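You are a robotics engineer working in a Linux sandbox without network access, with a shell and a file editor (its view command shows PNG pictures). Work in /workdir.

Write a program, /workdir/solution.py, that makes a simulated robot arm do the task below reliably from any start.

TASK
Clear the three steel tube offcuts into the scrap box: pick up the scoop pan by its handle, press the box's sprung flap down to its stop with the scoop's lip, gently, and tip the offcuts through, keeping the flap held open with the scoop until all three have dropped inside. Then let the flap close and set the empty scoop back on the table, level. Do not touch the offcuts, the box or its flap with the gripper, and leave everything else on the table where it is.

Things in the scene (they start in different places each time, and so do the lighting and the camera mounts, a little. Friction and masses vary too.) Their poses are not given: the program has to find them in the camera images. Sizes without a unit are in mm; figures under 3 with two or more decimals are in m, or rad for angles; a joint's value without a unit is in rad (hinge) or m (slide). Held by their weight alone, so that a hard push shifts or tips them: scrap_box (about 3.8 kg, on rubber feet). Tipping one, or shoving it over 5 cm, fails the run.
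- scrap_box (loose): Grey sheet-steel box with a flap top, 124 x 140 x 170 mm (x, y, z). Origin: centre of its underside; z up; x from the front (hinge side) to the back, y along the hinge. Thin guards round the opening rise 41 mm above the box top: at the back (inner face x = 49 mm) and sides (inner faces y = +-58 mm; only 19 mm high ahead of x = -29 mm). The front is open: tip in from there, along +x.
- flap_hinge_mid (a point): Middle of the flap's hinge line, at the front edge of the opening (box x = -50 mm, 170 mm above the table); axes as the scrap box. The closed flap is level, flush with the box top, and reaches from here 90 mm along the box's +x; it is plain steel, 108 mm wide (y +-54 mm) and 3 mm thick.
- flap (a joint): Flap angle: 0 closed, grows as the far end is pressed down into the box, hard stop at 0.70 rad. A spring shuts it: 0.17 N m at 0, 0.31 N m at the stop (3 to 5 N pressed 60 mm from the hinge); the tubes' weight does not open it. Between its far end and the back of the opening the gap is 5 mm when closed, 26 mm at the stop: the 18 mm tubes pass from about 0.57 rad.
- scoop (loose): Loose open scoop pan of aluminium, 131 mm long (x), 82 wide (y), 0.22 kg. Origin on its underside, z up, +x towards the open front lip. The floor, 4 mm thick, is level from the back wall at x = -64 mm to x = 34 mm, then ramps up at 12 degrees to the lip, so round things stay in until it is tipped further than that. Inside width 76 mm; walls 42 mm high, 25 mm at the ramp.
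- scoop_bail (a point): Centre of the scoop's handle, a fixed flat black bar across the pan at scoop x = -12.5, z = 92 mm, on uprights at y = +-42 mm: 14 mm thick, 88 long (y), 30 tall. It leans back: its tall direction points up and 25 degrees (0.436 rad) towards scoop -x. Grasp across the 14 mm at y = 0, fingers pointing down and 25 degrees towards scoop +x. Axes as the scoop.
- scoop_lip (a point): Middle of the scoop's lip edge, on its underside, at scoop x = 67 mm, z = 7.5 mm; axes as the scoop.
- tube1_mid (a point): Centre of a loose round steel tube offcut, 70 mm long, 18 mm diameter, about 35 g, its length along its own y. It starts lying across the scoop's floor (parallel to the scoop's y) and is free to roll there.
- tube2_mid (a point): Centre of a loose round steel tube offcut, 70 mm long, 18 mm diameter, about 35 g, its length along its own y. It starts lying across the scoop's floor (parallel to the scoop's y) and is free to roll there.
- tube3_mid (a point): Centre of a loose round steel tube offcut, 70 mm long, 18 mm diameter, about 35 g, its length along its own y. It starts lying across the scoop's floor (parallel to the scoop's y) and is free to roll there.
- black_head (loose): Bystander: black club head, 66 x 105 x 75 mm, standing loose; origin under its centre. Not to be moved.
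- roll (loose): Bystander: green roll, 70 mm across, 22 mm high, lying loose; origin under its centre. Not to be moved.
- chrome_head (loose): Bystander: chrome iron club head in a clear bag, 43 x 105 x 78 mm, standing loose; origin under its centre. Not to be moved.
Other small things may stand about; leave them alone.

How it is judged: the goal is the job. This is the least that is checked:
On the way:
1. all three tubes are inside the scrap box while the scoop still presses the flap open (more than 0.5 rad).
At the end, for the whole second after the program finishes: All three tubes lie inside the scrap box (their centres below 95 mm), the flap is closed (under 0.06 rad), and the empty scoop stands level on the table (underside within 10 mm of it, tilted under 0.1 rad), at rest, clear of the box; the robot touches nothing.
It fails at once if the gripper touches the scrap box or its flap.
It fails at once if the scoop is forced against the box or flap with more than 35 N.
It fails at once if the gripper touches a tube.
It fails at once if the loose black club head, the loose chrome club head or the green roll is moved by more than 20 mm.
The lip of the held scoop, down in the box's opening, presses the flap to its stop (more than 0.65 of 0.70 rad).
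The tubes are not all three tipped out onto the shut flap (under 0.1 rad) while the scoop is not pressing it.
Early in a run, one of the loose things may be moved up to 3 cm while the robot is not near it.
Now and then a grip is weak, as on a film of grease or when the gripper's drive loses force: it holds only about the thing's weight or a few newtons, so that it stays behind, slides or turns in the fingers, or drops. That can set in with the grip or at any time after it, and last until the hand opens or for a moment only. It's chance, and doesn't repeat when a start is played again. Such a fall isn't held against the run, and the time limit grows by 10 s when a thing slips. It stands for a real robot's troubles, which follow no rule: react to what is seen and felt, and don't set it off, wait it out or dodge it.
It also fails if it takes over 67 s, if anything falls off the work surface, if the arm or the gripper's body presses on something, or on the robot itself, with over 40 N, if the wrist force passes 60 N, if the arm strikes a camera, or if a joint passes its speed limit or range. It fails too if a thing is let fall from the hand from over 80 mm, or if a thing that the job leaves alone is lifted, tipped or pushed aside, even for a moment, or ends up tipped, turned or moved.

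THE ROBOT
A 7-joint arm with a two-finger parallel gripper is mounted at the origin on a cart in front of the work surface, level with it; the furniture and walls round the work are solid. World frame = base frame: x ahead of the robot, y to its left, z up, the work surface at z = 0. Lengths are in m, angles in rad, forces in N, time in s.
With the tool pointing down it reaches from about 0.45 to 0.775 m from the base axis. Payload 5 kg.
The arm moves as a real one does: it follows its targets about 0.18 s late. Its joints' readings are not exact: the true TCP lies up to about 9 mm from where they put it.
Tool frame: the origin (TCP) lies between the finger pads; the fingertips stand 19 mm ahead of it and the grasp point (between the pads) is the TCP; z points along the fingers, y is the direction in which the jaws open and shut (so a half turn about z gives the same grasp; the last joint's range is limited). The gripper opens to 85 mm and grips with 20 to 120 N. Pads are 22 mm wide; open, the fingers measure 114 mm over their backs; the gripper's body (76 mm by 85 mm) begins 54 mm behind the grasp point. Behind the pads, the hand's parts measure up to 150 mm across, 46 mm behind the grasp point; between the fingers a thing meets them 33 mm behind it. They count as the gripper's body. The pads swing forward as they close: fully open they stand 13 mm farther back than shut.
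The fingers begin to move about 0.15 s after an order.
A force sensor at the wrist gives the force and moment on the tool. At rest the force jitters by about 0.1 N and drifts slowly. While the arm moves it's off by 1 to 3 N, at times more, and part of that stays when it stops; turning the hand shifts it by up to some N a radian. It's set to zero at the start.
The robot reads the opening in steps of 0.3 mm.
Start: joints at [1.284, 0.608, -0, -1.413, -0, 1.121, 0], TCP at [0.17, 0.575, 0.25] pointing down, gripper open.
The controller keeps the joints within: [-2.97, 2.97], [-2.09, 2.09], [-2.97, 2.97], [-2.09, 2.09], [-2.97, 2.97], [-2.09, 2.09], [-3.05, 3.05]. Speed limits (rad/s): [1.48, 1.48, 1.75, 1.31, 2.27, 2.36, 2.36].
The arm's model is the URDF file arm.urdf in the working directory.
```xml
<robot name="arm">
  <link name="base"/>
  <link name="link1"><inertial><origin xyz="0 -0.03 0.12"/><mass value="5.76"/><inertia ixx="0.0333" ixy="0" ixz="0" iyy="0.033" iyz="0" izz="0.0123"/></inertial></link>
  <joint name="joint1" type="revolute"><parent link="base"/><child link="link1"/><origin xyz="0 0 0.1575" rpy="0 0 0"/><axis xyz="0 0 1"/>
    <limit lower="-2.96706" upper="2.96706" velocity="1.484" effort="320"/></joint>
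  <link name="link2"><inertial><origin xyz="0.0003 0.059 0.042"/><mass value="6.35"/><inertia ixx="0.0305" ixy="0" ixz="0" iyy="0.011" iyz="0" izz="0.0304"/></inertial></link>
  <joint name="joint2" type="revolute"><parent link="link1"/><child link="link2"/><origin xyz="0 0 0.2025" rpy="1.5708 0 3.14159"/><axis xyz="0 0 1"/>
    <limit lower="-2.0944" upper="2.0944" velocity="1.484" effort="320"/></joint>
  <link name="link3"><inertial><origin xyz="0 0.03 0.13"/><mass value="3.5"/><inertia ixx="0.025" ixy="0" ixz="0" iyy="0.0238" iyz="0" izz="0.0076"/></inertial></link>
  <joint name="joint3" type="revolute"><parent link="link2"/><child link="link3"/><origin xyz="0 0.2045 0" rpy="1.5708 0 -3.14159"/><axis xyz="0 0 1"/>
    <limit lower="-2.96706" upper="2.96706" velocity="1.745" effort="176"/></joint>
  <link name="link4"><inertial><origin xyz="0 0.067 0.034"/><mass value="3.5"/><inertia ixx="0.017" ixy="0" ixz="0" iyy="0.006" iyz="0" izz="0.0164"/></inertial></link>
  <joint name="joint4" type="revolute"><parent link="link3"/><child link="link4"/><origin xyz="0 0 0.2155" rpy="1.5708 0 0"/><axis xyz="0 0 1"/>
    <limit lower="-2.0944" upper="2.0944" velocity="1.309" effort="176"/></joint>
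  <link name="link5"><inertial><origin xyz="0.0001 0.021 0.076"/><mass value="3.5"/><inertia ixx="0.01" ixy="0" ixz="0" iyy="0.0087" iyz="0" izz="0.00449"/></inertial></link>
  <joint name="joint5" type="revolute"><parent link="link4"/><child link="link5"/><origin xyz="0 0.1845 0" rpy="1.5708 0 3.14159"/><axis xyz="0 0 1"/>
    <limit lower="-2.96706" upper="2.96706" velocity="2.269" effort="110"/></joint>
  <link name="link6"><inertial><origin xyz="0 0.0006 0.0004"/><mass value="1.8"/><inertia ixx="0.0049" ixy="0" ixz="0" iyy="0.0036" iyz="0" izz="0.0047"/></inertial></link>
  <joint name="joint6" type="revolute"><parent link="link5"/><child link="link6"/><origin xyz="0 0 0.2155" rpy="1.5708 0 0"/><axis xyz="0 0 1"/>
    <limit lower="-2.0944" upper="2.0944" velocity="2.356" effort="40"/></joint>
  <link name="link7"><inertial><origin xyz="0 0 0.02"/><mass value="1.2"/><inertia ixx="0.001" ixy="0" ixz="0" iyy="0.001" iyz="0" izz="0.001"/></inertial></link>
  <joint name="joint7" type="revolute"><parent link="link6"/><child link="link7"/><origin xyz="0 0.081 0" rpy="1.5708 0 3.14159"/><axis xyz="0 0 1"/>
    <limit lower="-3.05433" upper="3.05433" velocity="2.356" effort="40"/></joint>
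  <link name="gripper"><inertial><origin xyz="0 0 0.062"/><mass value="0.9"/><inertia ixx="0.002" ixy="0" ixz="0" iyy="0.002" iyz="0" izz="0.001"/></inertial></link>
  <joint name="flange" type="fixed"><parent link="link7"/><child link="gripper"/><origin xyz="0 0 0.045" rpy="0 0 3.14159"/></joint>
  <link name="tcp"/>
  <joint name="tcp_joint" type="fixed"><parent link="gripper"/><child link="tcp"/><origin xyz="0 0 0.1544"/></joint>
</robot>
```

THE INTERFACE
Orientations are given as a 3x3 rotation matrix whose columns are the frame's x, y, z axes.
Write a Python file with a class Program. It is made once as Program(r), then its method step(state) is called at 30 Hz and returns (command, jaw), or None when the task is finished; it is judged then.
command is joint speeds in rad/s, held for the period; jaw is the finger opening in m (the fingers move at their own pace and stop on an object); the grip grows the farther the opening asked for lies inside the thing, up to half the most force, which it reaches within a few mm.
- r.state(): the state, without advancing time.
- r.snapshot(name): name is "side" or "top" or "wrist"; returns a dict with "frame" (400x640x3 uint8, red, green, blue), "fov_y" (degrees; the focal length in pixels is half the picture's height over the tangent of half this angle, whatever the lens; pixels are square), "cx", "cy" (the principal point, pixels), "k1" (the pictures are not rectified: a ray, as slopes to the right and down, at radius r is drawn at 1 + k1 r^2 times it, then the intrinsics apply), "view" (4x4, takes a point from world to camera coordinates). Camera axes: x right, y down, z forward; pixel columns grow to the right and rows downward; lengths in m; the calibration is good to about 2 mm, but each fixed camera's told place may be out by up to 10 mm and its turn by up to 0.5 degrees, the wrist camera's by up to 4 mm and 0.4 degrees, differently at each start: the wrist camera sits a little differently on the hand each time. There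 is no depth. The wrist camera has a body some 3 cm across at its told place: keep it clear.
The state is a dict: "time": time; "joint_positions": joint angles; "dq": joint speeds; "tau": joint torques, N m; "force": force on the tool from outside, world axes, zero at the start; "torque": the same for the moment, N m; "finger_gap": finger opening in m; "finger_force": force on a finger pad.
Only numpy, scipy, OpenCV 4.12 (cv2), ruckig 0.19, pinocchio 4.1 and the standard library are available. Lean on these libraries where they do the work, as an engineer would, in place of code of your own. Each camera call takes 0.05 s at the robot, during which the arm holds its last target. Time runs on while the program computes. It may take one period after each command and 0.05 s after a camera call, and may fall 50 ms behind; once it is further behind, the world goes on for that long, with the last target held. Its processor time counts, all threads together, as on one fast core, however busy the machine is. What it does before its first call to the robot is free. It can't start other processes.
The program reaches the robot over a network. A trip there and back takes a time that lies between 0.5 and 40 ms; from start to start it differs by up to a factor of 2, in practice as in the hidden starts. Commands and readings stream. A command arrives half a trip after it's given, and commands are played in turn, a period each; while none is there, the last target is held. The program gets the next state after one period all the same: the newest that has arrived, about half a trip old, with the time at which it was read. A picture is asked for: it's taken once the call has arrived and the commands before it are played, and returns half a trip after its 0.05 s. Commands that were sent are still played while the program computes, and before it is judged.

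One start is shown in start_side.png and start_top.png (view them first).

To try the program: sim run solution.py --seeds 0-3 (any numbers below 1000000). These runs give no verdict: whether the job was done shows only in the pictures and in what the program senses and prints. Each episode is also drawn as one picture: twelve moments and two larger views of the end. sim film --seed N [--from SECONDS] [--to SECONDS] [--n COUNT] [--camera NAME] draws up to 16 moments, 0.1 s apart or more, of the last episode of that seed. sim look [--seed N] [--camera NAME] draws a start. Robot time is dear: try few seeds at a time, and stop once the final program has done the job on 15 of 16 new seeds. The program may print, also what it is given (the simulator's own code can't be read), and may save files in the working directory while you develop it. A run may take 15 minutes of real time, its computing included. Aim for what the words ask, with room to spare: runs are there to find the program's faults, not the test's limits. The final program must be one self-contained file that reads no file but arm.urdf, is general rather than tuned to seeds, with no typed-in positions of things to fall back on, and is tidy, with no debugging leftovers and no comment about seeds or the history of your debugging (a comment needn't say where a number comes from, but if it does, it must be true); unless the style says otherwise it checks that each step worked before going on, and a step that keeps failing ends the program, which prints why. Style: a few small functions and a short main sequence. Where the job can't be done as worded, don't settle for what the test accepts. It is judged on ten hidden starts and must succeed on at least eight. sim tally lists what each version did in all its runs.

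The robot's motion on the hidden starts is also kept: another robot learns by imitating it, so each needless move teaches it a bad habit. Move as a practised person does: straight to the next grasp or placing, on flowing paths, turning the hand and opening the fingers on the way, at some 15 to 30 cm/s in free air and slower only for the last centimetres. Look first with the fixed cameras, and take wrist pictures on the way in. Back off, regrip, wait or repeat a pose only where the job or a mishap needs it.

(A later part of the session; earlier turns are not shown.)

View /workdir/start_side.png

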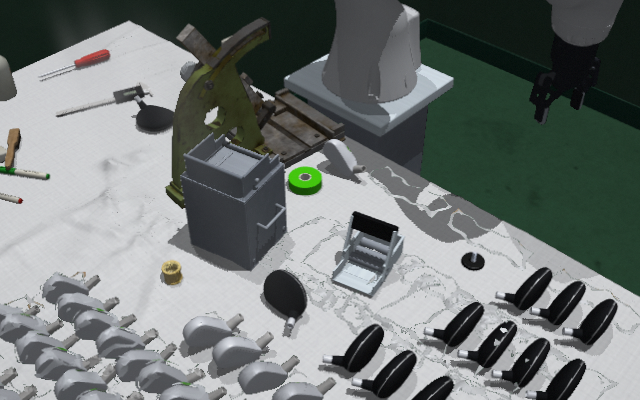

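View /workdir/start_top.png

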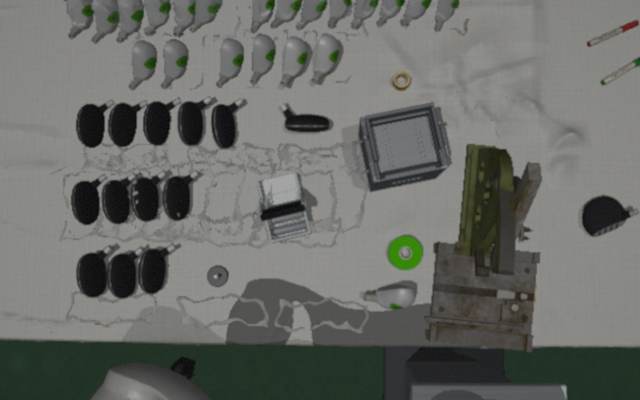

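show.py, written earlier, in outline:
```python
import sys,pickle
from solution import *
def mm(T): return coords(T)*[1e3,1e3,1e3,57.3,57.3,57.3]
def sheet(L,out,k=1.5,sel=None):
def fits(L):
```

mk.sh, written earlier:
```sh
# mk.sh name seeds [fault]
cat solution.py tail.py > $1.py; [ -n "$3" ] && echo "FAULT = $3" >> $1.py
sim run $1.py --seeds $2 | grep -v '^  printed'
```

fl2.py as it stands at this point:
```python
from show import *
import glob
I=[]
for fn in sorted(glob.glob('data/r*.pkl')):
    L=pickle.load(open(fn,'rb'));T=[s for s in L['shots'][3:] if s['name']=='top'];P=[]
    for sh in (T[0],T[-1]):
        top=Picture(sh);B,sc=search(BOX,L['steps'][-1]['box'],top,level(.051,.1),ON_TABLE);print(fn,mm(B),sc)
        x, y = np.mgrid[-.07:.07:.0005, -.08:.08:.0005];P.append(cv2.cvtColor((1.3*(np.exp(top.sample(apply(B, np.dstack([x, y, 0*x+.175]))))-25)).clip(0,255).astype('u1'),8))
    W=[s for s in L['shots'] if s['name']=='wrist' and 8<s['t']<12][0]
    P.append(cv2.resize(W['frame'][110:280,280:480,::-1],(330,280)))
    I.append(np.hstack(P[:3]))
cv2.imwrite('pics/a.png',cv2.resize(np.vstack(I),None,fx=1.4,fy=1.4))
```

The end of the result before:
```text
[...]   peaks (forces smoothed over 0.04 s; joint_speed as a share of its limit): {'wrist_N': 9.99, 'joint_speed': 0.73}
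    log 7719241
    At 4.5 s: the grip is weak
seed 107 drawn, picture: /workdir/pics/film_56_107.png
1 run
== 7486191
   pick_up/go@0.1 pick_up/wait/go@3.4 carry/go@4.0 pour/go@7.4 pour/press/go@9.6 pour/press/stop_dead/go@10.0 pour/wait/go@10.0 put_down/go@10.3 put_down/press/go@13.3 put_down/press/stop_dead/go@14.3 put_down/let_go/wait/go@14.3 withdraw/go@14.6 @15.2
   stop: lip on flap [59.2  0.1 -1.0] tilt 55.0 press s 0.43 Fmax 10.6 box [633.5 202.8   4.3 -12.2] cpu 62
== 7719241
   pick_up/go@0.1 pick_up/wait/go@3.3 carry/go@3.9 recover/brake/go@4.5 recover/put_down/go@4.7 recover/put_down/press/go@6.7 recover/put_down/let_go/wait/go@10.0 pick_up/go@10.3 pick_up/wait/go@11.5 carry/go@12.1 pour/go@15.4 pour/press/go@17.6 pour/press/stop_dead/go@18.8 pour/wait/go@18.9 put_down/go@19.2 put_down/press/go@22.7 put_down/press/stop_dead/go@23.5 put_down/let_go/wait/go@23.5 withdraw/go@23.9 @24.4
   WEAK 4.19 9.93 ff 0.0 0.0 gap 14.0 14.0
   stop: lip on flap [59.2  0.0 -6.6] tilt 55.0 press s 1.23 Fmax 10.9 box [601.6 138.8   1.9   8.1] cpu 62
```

```bash
cd /workdir; sim run solution.py --seeds 2000-2015 > out.txt; grep -v drawn out.txt | sed 's/(forces.*limit)//'; python - <<'E'
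import cv2,numpy as np,re
F=re.findall(r'picture: (\S+)',open('out.txt').read());T=[]
for f in F:
    im=cv2.imread(f)[675:];t=np.hstack([im[90:390,150:420],im[30:330,740:1100]]).copy();cv2.putText(t,f[-8:-4],(5,25),0,.8,(0,0,255),2);T.append(t)
T+=[0*T[0]]*(-len(T)%3);cv2.imwrite('pics/a.png',np.vstack([np.hstack(T[i:i+3]) for i in range(0,len(T),3)]))
E
```

View /workdir/pics/a.png

```text
seed 2000: ran (17.21 s, 0.44 s of it while the program computed)
  peaks : {'wrist_N': 10.5, 'joint_speed': 0.78}
seed 2001: ran (27.75 s, 0.46 s of it while the program computed)
  peaks : {'wrist_N': 36.05, 'joint_speed': 0.76}
  printed:
    At 6.7 s: the hand met something
seed 2002: ran (17.1 s, 0.44 s of it while the program computed)
  peaks : {'wrist_N': 9.84, 'joint_speed': 0.75}
seed 2003: ran (17.46 s, 0.47 s of it while the program computed)
  peaks : {'wrist_N': 9.52, 'joint_speed': 0.79}
seed 2004: ran (17.8 s, 0.47 s of it while the program computed)
  peaks : {'wrist_N': 9.69, 'joint_speed': 0.78}
seed 2005: ran (17.46 s, 0.47 s of it while the program computed)
  peaks : {'wrist_N': 9.22, 'joint_speed': 0.77}
seed 2006: ran (1.61 s, 0.15 s of it while the program computed)
  peaks : {'wrist_N': 0.03, 'joint_speed': 0.0}
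  printed:
    Stopped: the scoop is not seen standing within reach
seed 2007: ran (17.72 s, 0.44 s of it while the program computed)
  peaks : {'wrist_N': 10.64, 'joint_speed': 0.74}
seed 2008: ran (16.91 s, 0.42 s of it while the program computed)
  peaks : {'wrist_N': 10.05, 'joint_speed': 0.7}
seed 2009: ran (17.08 s, 0.46 s of it while the program computed)
  peaks : {'wrist_N': 9.5, 'joint_speed': 0.64}
seed 2010: ran (17.06 s, 0.5 s of it while the program computed)
  peaks : {'wrist_N': 10.81, 'joint_speed': 0.65}
seed 2011: ran (17.45 s, 0.46 s of it while the program computed)
  peaks : {'wrist_N': 8.76, 'joint_speed': 0.79}
seed 2012: ran (17.26 s, 0.46 s of it while the program computed)
  peaks : {'wrist_N': 11.15, 'joint_speed': 0.68}
seed 2013: ran (17.62 s, 0.46 s of it while the program computed)
  peaks : {'wrist_N': 9.86, 'joint_speed': 0.74}
seed 2014: ran (18.11 s, 0.47 s of it while the program computed)
  peaks : {'wrist_N': 9.2, 'joint_speed': 0.76}
seed 2015: ran (17.18 s, 0.47 s of it while the program computed)
  peaks : {'wrist_N': 9.87, 'joint_speed': 0.67}
16 run
```

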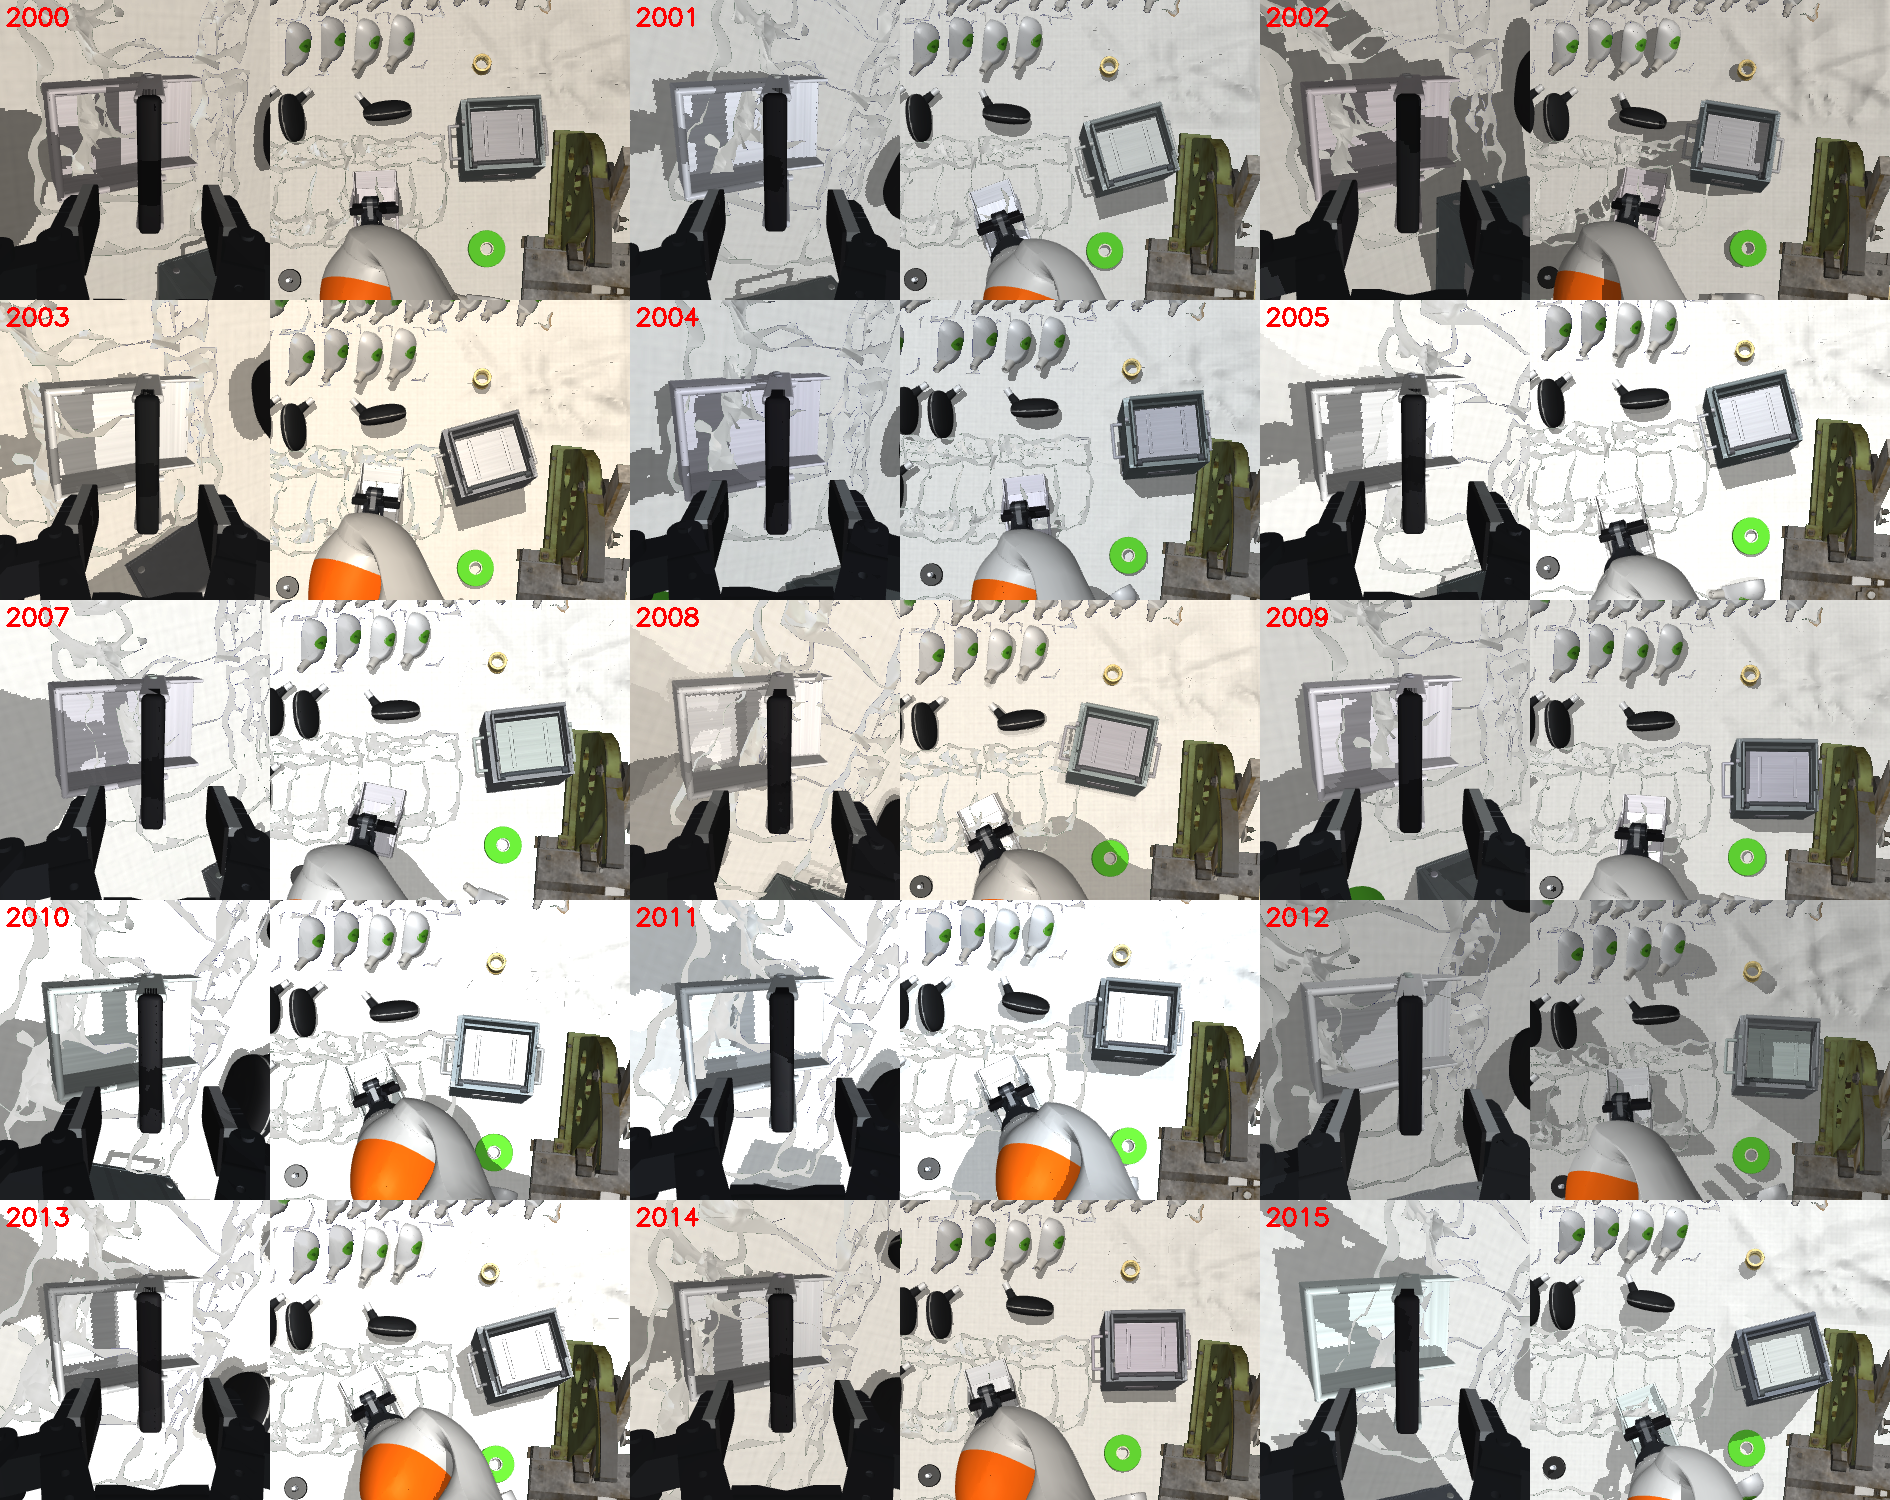

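```bash
cd /workdir; mv data/r*.pkl old/; sim film --seed 2001 --from 5.8 --to 7.3 --n 16 --camera side; sh mk.sh d0 2001 > o1 & sh mk.sh d1 2006 >o2; wait; cat o1 o2; A=$(grep ' log' o1|awk '{print $2}'); B=$(grep ' log' o2|awk '{print $2}'); python show.py $A 5.6 7.1 2 | cut -c1-140; python - <<E
from show import *
np.set_printoptions(precision=3)
L=pickle.load(open('data/r$A.pkl','rb'));sheet(L,'pics/a.png',2.5,[8,9,10,11])
L=pickle.load(open('data/r$B.pkl','rb'));cv2.imwrite('pics/b.png',cv2.resize(np.hstack([s['frame'][...,::-1] for s in L['shots'][1:3]]),None,fx=1.5,fy=1.5))
for f in L['fits']: print(mm(f['T0']),mm(f['T']),f['score'])
for T in candidates(Picture(L['shots'][1]),*BAIL_TOP,8): print(mm(T))
E
```

View /workdir/pics/a.png

View /workdir/pics/b.png

```text
picture: /workdir/pics/part_3_2001.png
seed 2001: ran (16.9 s, 0.5 s of it while the program computed)
  peaks (forces smoothed over 0.04 s; joint_speed as a share of its limit): {'wrist_N': 11.64, 'joint_speed': 0.75}
    log 82362799
seed 2001 drawn, picture: /workdir/pics/film_74_2001.png
1 run
seed 2006: ran (1.6 s, 0.14 s of it while the program computed)
  peaks (forces smoothed over 0.04 s; joint_speed as a share of its limit): {'wrist_N': 0.03, 'joint_speed': 0.0}
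    log 7292484
    Stopped: the scoop is not seen standing within reach
1 run
3 1.8 wrist scoop [494.5 394.1  -5.8  18.5  -0.2  -0.0] 0.59 [ 165.9  -73.4 -123.1   10.9   -7.2   -1.5]
4 2.3 wrist scoop [494.2 394.9  -5.4  18.1  -0.3   0.1] 0.64 [ 68.6 -23.7 -97.5   2.4  -2.1  -0.0]
5 2.7 wrist scoop [492.6 395.6  -3.7  17.9  -0.4   0.1] 0.6 [ 26.2  -1.9 -51.6   0.0  -0.6   0.1]
6 3.9 wrist scoop [489.3 394.9   0.2  17.8  -0.4  -0.5] 0.57 [-4.0  0.2  3.6 -0.2 -0.3 -0.5]
7 4.5 wrist scoop [490.6 394.7  32.6  17.6  -0.9  -0.5] 0.57 [-4.6  0.0  3.4 -0.4 -0.0 -0.6]
8 5.4 side box [594.0 172.8  -0.0  14.8  -0.0   0.0] 0.72 
9 6.2 wrist scoop [547.0 190.9 241.4  15.2  -5.9   0.8] 0.63 [-4.2  0.3  2.9 -0.4 -0.2  0.2]
9 6.2 wrist box [607.5 153.8  -2.1  14.3  -0.0  -0.0] 0.72 
10 6.6 wrist scoop [558.1 160.9 215.9  14.8  -5.9   0.4] 0.64 [-4.3  0.5  3.6 -0.3 -0.3  0.1]
10 6.6 wrist box [607.6 153.8   0.7  13.9   0.1   0.1] 0.74 
11 10.6 wrist scoop [558.3 140.3 180.2  13.4  54.7  -0.9] 0.56 [-4.0 -0.6  3.8 -0.6 -0.5 -0.4]
12 13.3 wrist scoop [493.1 387.5 129.4  17.6   0.4  -0.9] 0.66 [-4.5 -0.9  4.0 -0.6 -0.2 -1.3]
13 15.5 wrist scoop [491.6 395.3  -0.3  17.9  -0.3   0.0] 0.62 [ 19.0  -1.1 -48.6  -0.4  -0.5  -1.3]
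14 15.5 top box [597.6 170.0   0.7  15.2  -0.0  -0.0] 0.8 
5.65 carry/glide/follow/go  [ 21.5 137.8 261.3   1.8  -5.4  -0.0] F [-1.3  0.4 -2.8] M [-26.6  87.4   2.7] gap 13.4 ff 58 cpu 0
5.72 carry/glide/follow/go  [ 22.0 125.0 265.2   1.6  -5.4  -0.0] F [-1.6  0.8 -3.5] M [-27.3  85.3   1.1] gap 13.4 ff 58 cpu 0
5.78 carry/glide/follow/go  [ 22.6 111.6 268.1   1.5  -5.5  -0.0] F [ 1.1 -0.3 -3.1] M [-30.9  84.7   1.8] gap 13.4 ff 58 cpu 0
5.85 carry/glide/follow/go  [ 23.1  97.9 269.7   1.3  -5.5  -0.0] F [-0.7 -2.1 -3.0] M [-29.1  83.8  -1.2] gap 13.4 ff 58 cpu 0
5.92 carry/glide/follow/go  [ 23.6  84.4 270.0   1.1  -5.6  -0.0] F [ 0.0 -0.9 -2.7] M [-29.5  84.7   0.4] gap 13.4 ff 58 cpu 0
5.98 carry/glide/follow/go  [ 24.0  71.5 269.1   0.9  -5.6  -0.0] F [ 0.5 -1.4 -4.0] M [-32.6  84.6  -2.1] gap 13.4 ff 58 cpu 0
6.05 carry/glide/follow/go  [ 24.2  59.4 267.0   0.8  -5.6   0.0] F [ 2.0 -1.2 -3.9] M [-31.9  83.1  -3.2] gap 13.4 ff 58 cpu 0
6.12 carry/glide/follow/go  [ 24.5  48.3 264.0   0.6  -5.6   0.0] F [ 1.4 -1.6 -2.6] M [-33.6  84.8  -2.0] gap 13.4 ff 58 cpu 0
6.18 carry/glide/follow/go  [ 24.6  38.4 260.3   0.5  -5.7   0.0] F [ 2.1 -1.0 -3.9] M [-33.7  84.9  -2.4] gap 13.4 ff 58 cpu 0
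6.25 carry/glide/follow/go  [ 16.5  51.8 257.7   0.9  -5.9   0.8] F [ 0.6  0.3 -2.5] M [-34.9  84.5  -2.6] gap 13.4 ff 58 cpu 44
6.37 carry/glide/follow/go  [ 16.6  40.6 249.7   0.7  -5.9   0.8] F [-0.3 -1.7 -4.0] M [-35.7  86.9  -2.6] gap 13.4 ff 58 cpu 0
6.43 carry/glide/follow/go  [ 16.8  36.2 246.1   0.7  -5.9   0.8] F [-0.2 -0.5 -3.8] M [-26.4  90.3   2.1] gap 13.4 ff 58 cpu 0
6.50 carry/glide/follow/go  [ 17.5  31.2 241.8   0.6  -5.9   0.7] F [ 0.4  0.7 -3.3] M [-26.2  91.6   2.6] gap 13.4 ff 58 cpu 1
6.57 carry/glide/follow/go  [ 18.6  25.3 236.9   0.5  -5.8   0.6] F [ 1.2 -0.1 -3.0] M [-29.7  88.3   1.1] gap 13.4 ff 58 cpu 0
6.63 carry/glide/follow/go  [ 19.5  19.8 229.5   0.9  -5.9   0.4] F [ 0.9  0.2 -2.6] M [-30.5  85.9  -1.2] gap 13.4 ff 58 cpu 49
6.75 carry/glide/follow/go  [ 21.3  11.5 220.5   0.7  -5.8   0.2] F [ 1.6 -0.8 -4.4] M [-32.4  89.2  -3.4] gap 13.4 ff 58 cpu 0
6.82 carry/glide/follow/go  [ 22.1   8.6 216.5   0.7  -5.8   0.2] F [ 0.8 -0.9 -2.9] M [-28.0  86.6  -2.6] gap 13.4 ff 58 cpu 0
6.88 carry/glide/follow/go  [ 22.8   6.2 212.4   0.6  -5.8   0.1] F [ 1.2 -0.9 -3.9] M [-28.8  87.0  -2.0] gap 13.4 ff 58 cpu 0
6.95 carry/glide/follow/go  [ 23.4   4.2 208.5   0.5  -5.8   0.1] F [ 0.3 -0.5 -3.7] M [-26.0  87.5  -2.1] gap 13.4 ff 58 cpu 0
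7.02 carry/glide/follow/go  [ 23.8   2.8 204.7   0.4  -5.7   0.0] F [ 0.0 -0.3 -3.8] M [-27.5  87.9  -1.9] gap 13.4 ff 58 cpu 1
7.08 carry/glide/follow/go  [ 24.1   1.9 201.5   0.3  -5.7   0.0] F [ 0.5 -0.8 -4.0] M [-26.2  89.1  -0.6] gap 13.4 ff 58 cpu 0
[700.000 132.000   0.000   0.000  -0.000   0.000] [715.716 135.818   0.000  -0.803  -0.000  -0.000] 0.28689045
[715.716 135.818   0.000  -0.803  -0.000  -0.000] [719.091 140.649  -0.000  -2.096   0.000  -0.000] 0.14987543
[700.000 132.000   0.000 180.013  -0.000   0.000] [674.740 136.310  -0.000 179.537   0.000   0.000] 0.364081
[674.740 136.310  -0.000 179.537   0.000   0.000] [677.717 142.848  -0.000 175.782   0.000   0.000] 0.17912465
[ 492.000 -212.000    0.000   27.002   -0.000    0.000] [ 503.628 -219.510    0.000   23.503   -0.000   -0.000] 0.22610626
[ 503.628 -219.510    0.000   23.503   -0.000   -0.000] [ 460.800 -224.436    0.000   28.330   -0.000    0.000] 0.3436616
[ 492.000 -212.000    0.000 -153.011    0.000    0.000] [ 481.948 -237.780   -0.000 -157.160   -0.000   -0.000] 0.30772042
[ 481.948 -237.780   -0.000 -157.160   -0.000   -0.000] [ 499.466 -204.334   -0.000 -155.243   -0.000    0.000] 0.37608436
[388.000 660.000   0.000  81.006  -0.000   0.000] [385.710 654.500   0.000  81.152  -0.000   0.000] 0.30254886
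[385.710 654.500   0.000  81.152  -0.000   0.000] [396.538 629.211   0.000  80.184  -0.000   0.000] 0.26134166
[388.000 660.000   0.000 -99.007   0.000   0.000] [385.181 648.495   0.000 -99.482  -0.000  -0.000] 0.30072597
[385.181 648.495   0.000 -99.482  -0.000  -0.000] [369.765 683.974   0.000 -98.520   0.000  -0.000] 0.28265718
[700.000 132.000   0.000   0.000  -0.000   0.000]
[ 492.000 -212.000    0.000   27.002   -0.000    0.000]
[388.000 660.000   0.000  81.006  -0.000   0.000]
[700.000 184.000   0.000   0.000  -0.000   0.000]
[624.000  16.000   0.000  -9.001   0.000   0.000]
[572.000 204.000   0.000   0.000  -0.000   0.000]
[468.000 436.000   0.000   0.000  -0.000   0.000]
[572.000 148.000   0.000   0.000  -0.000   0.000]
```

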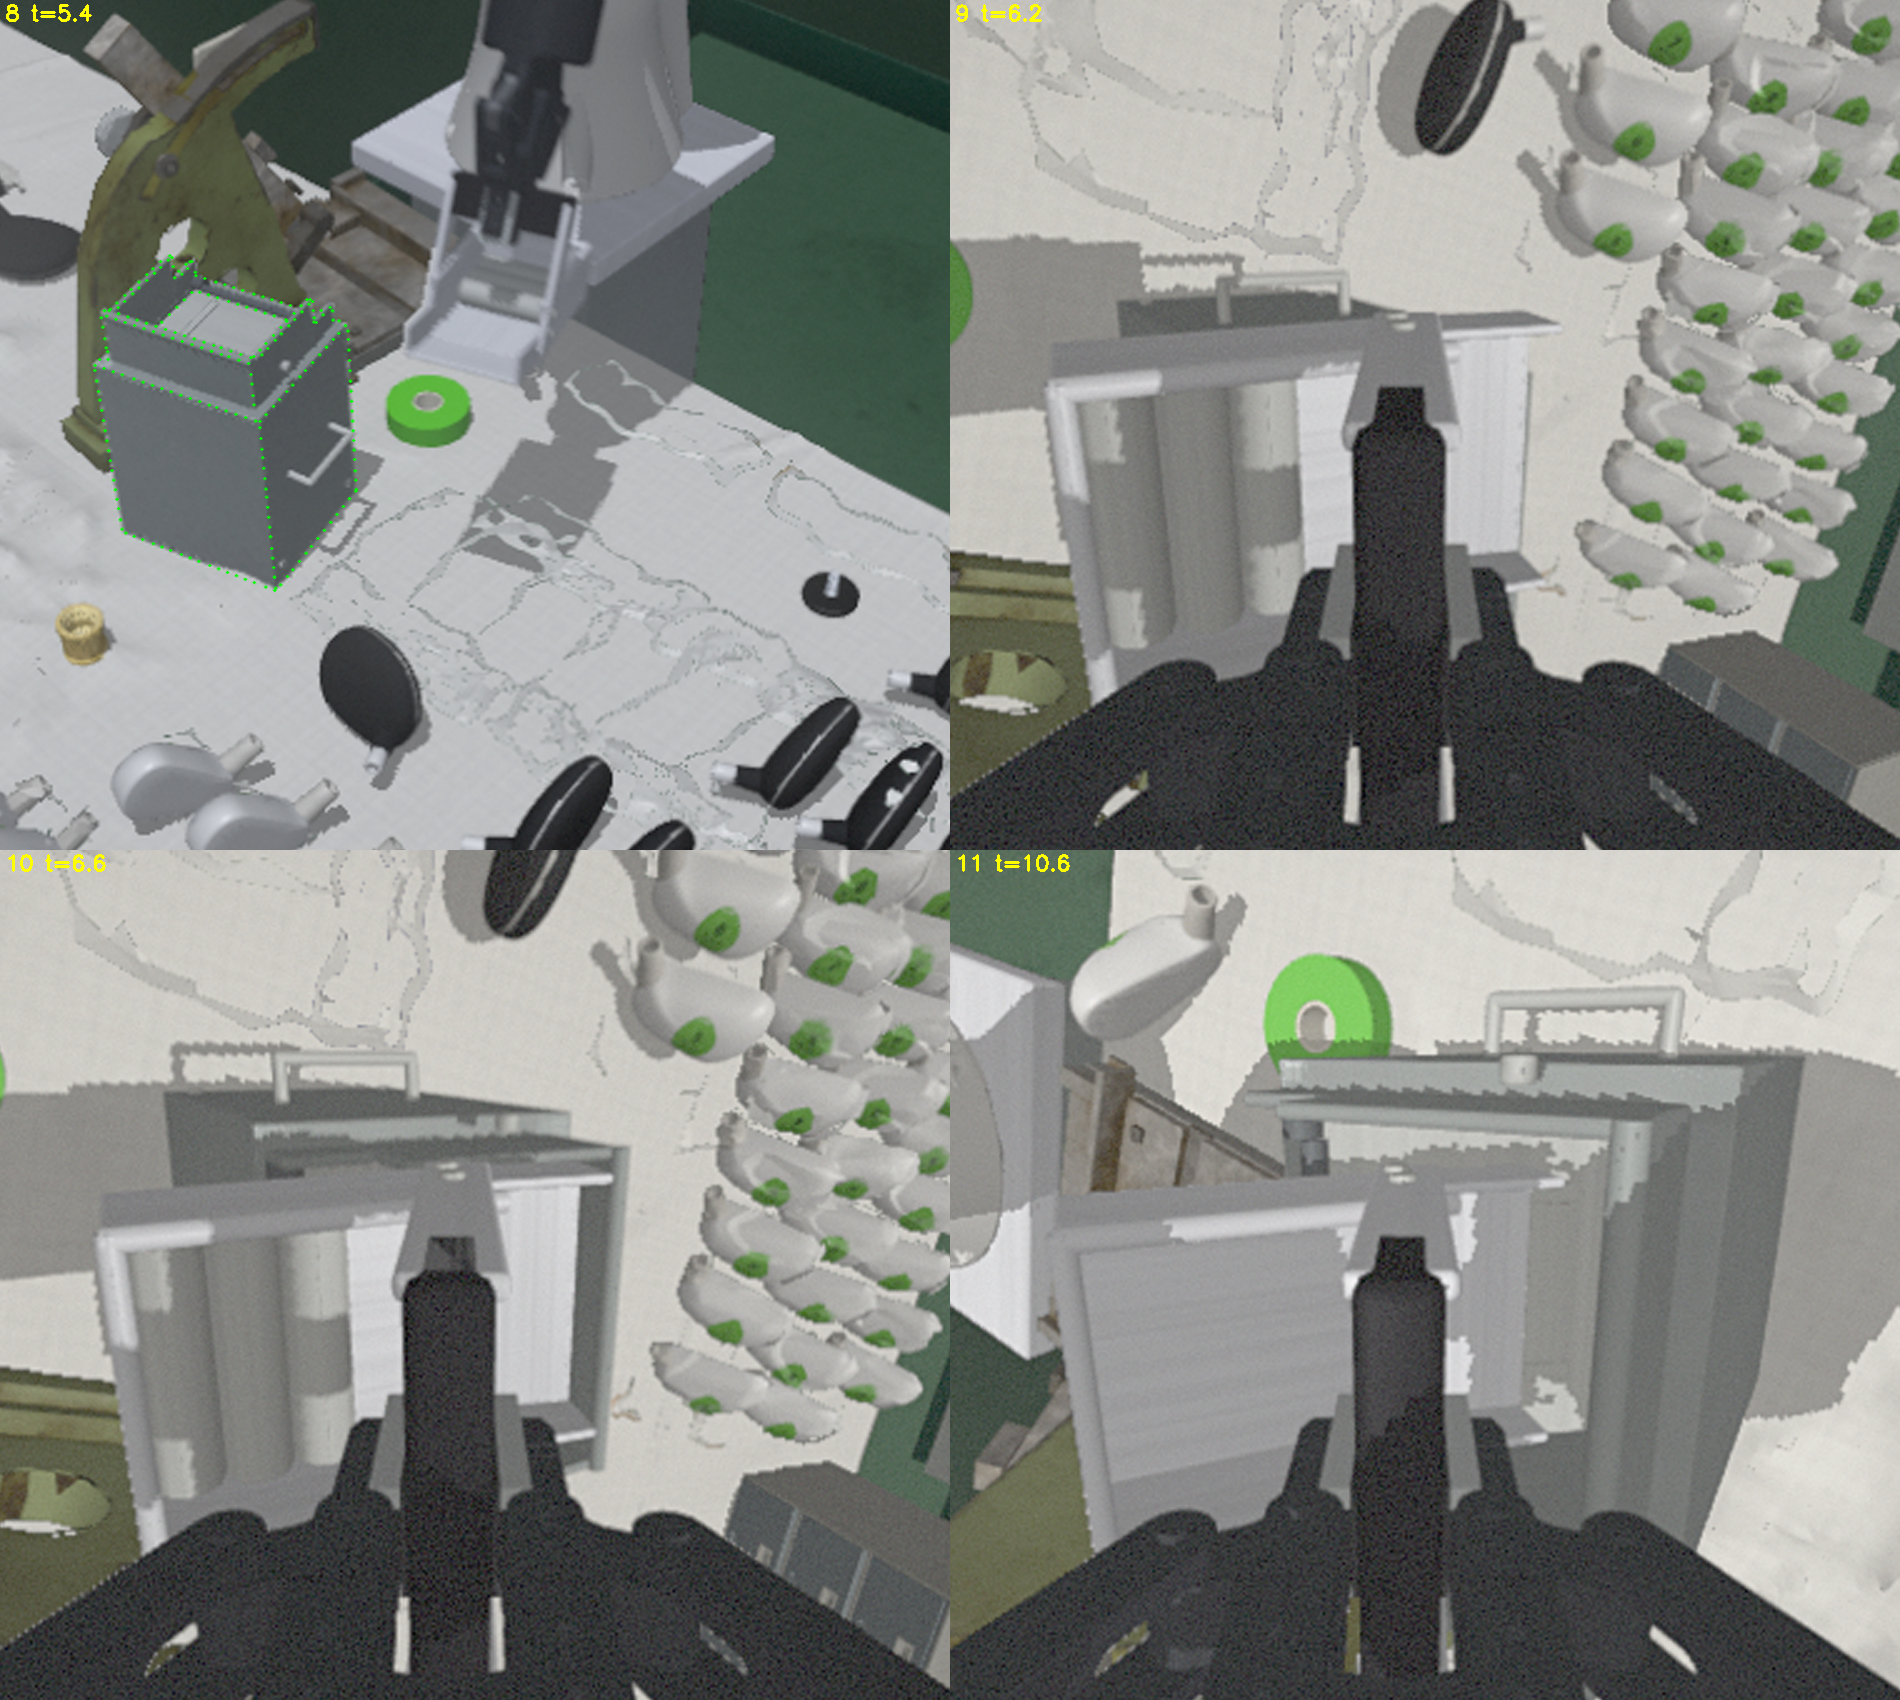

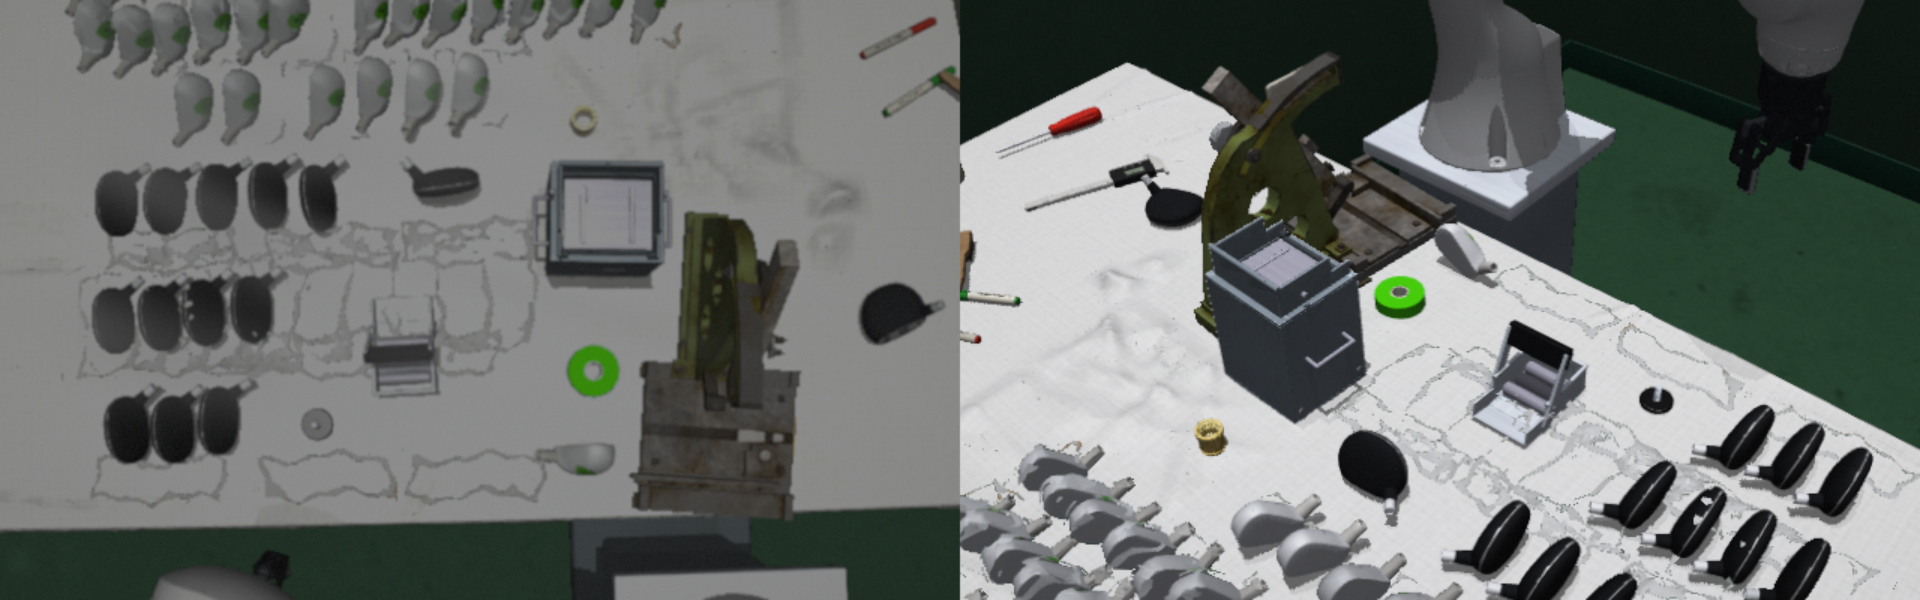

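View /workdir/pics/part_3_2001.png

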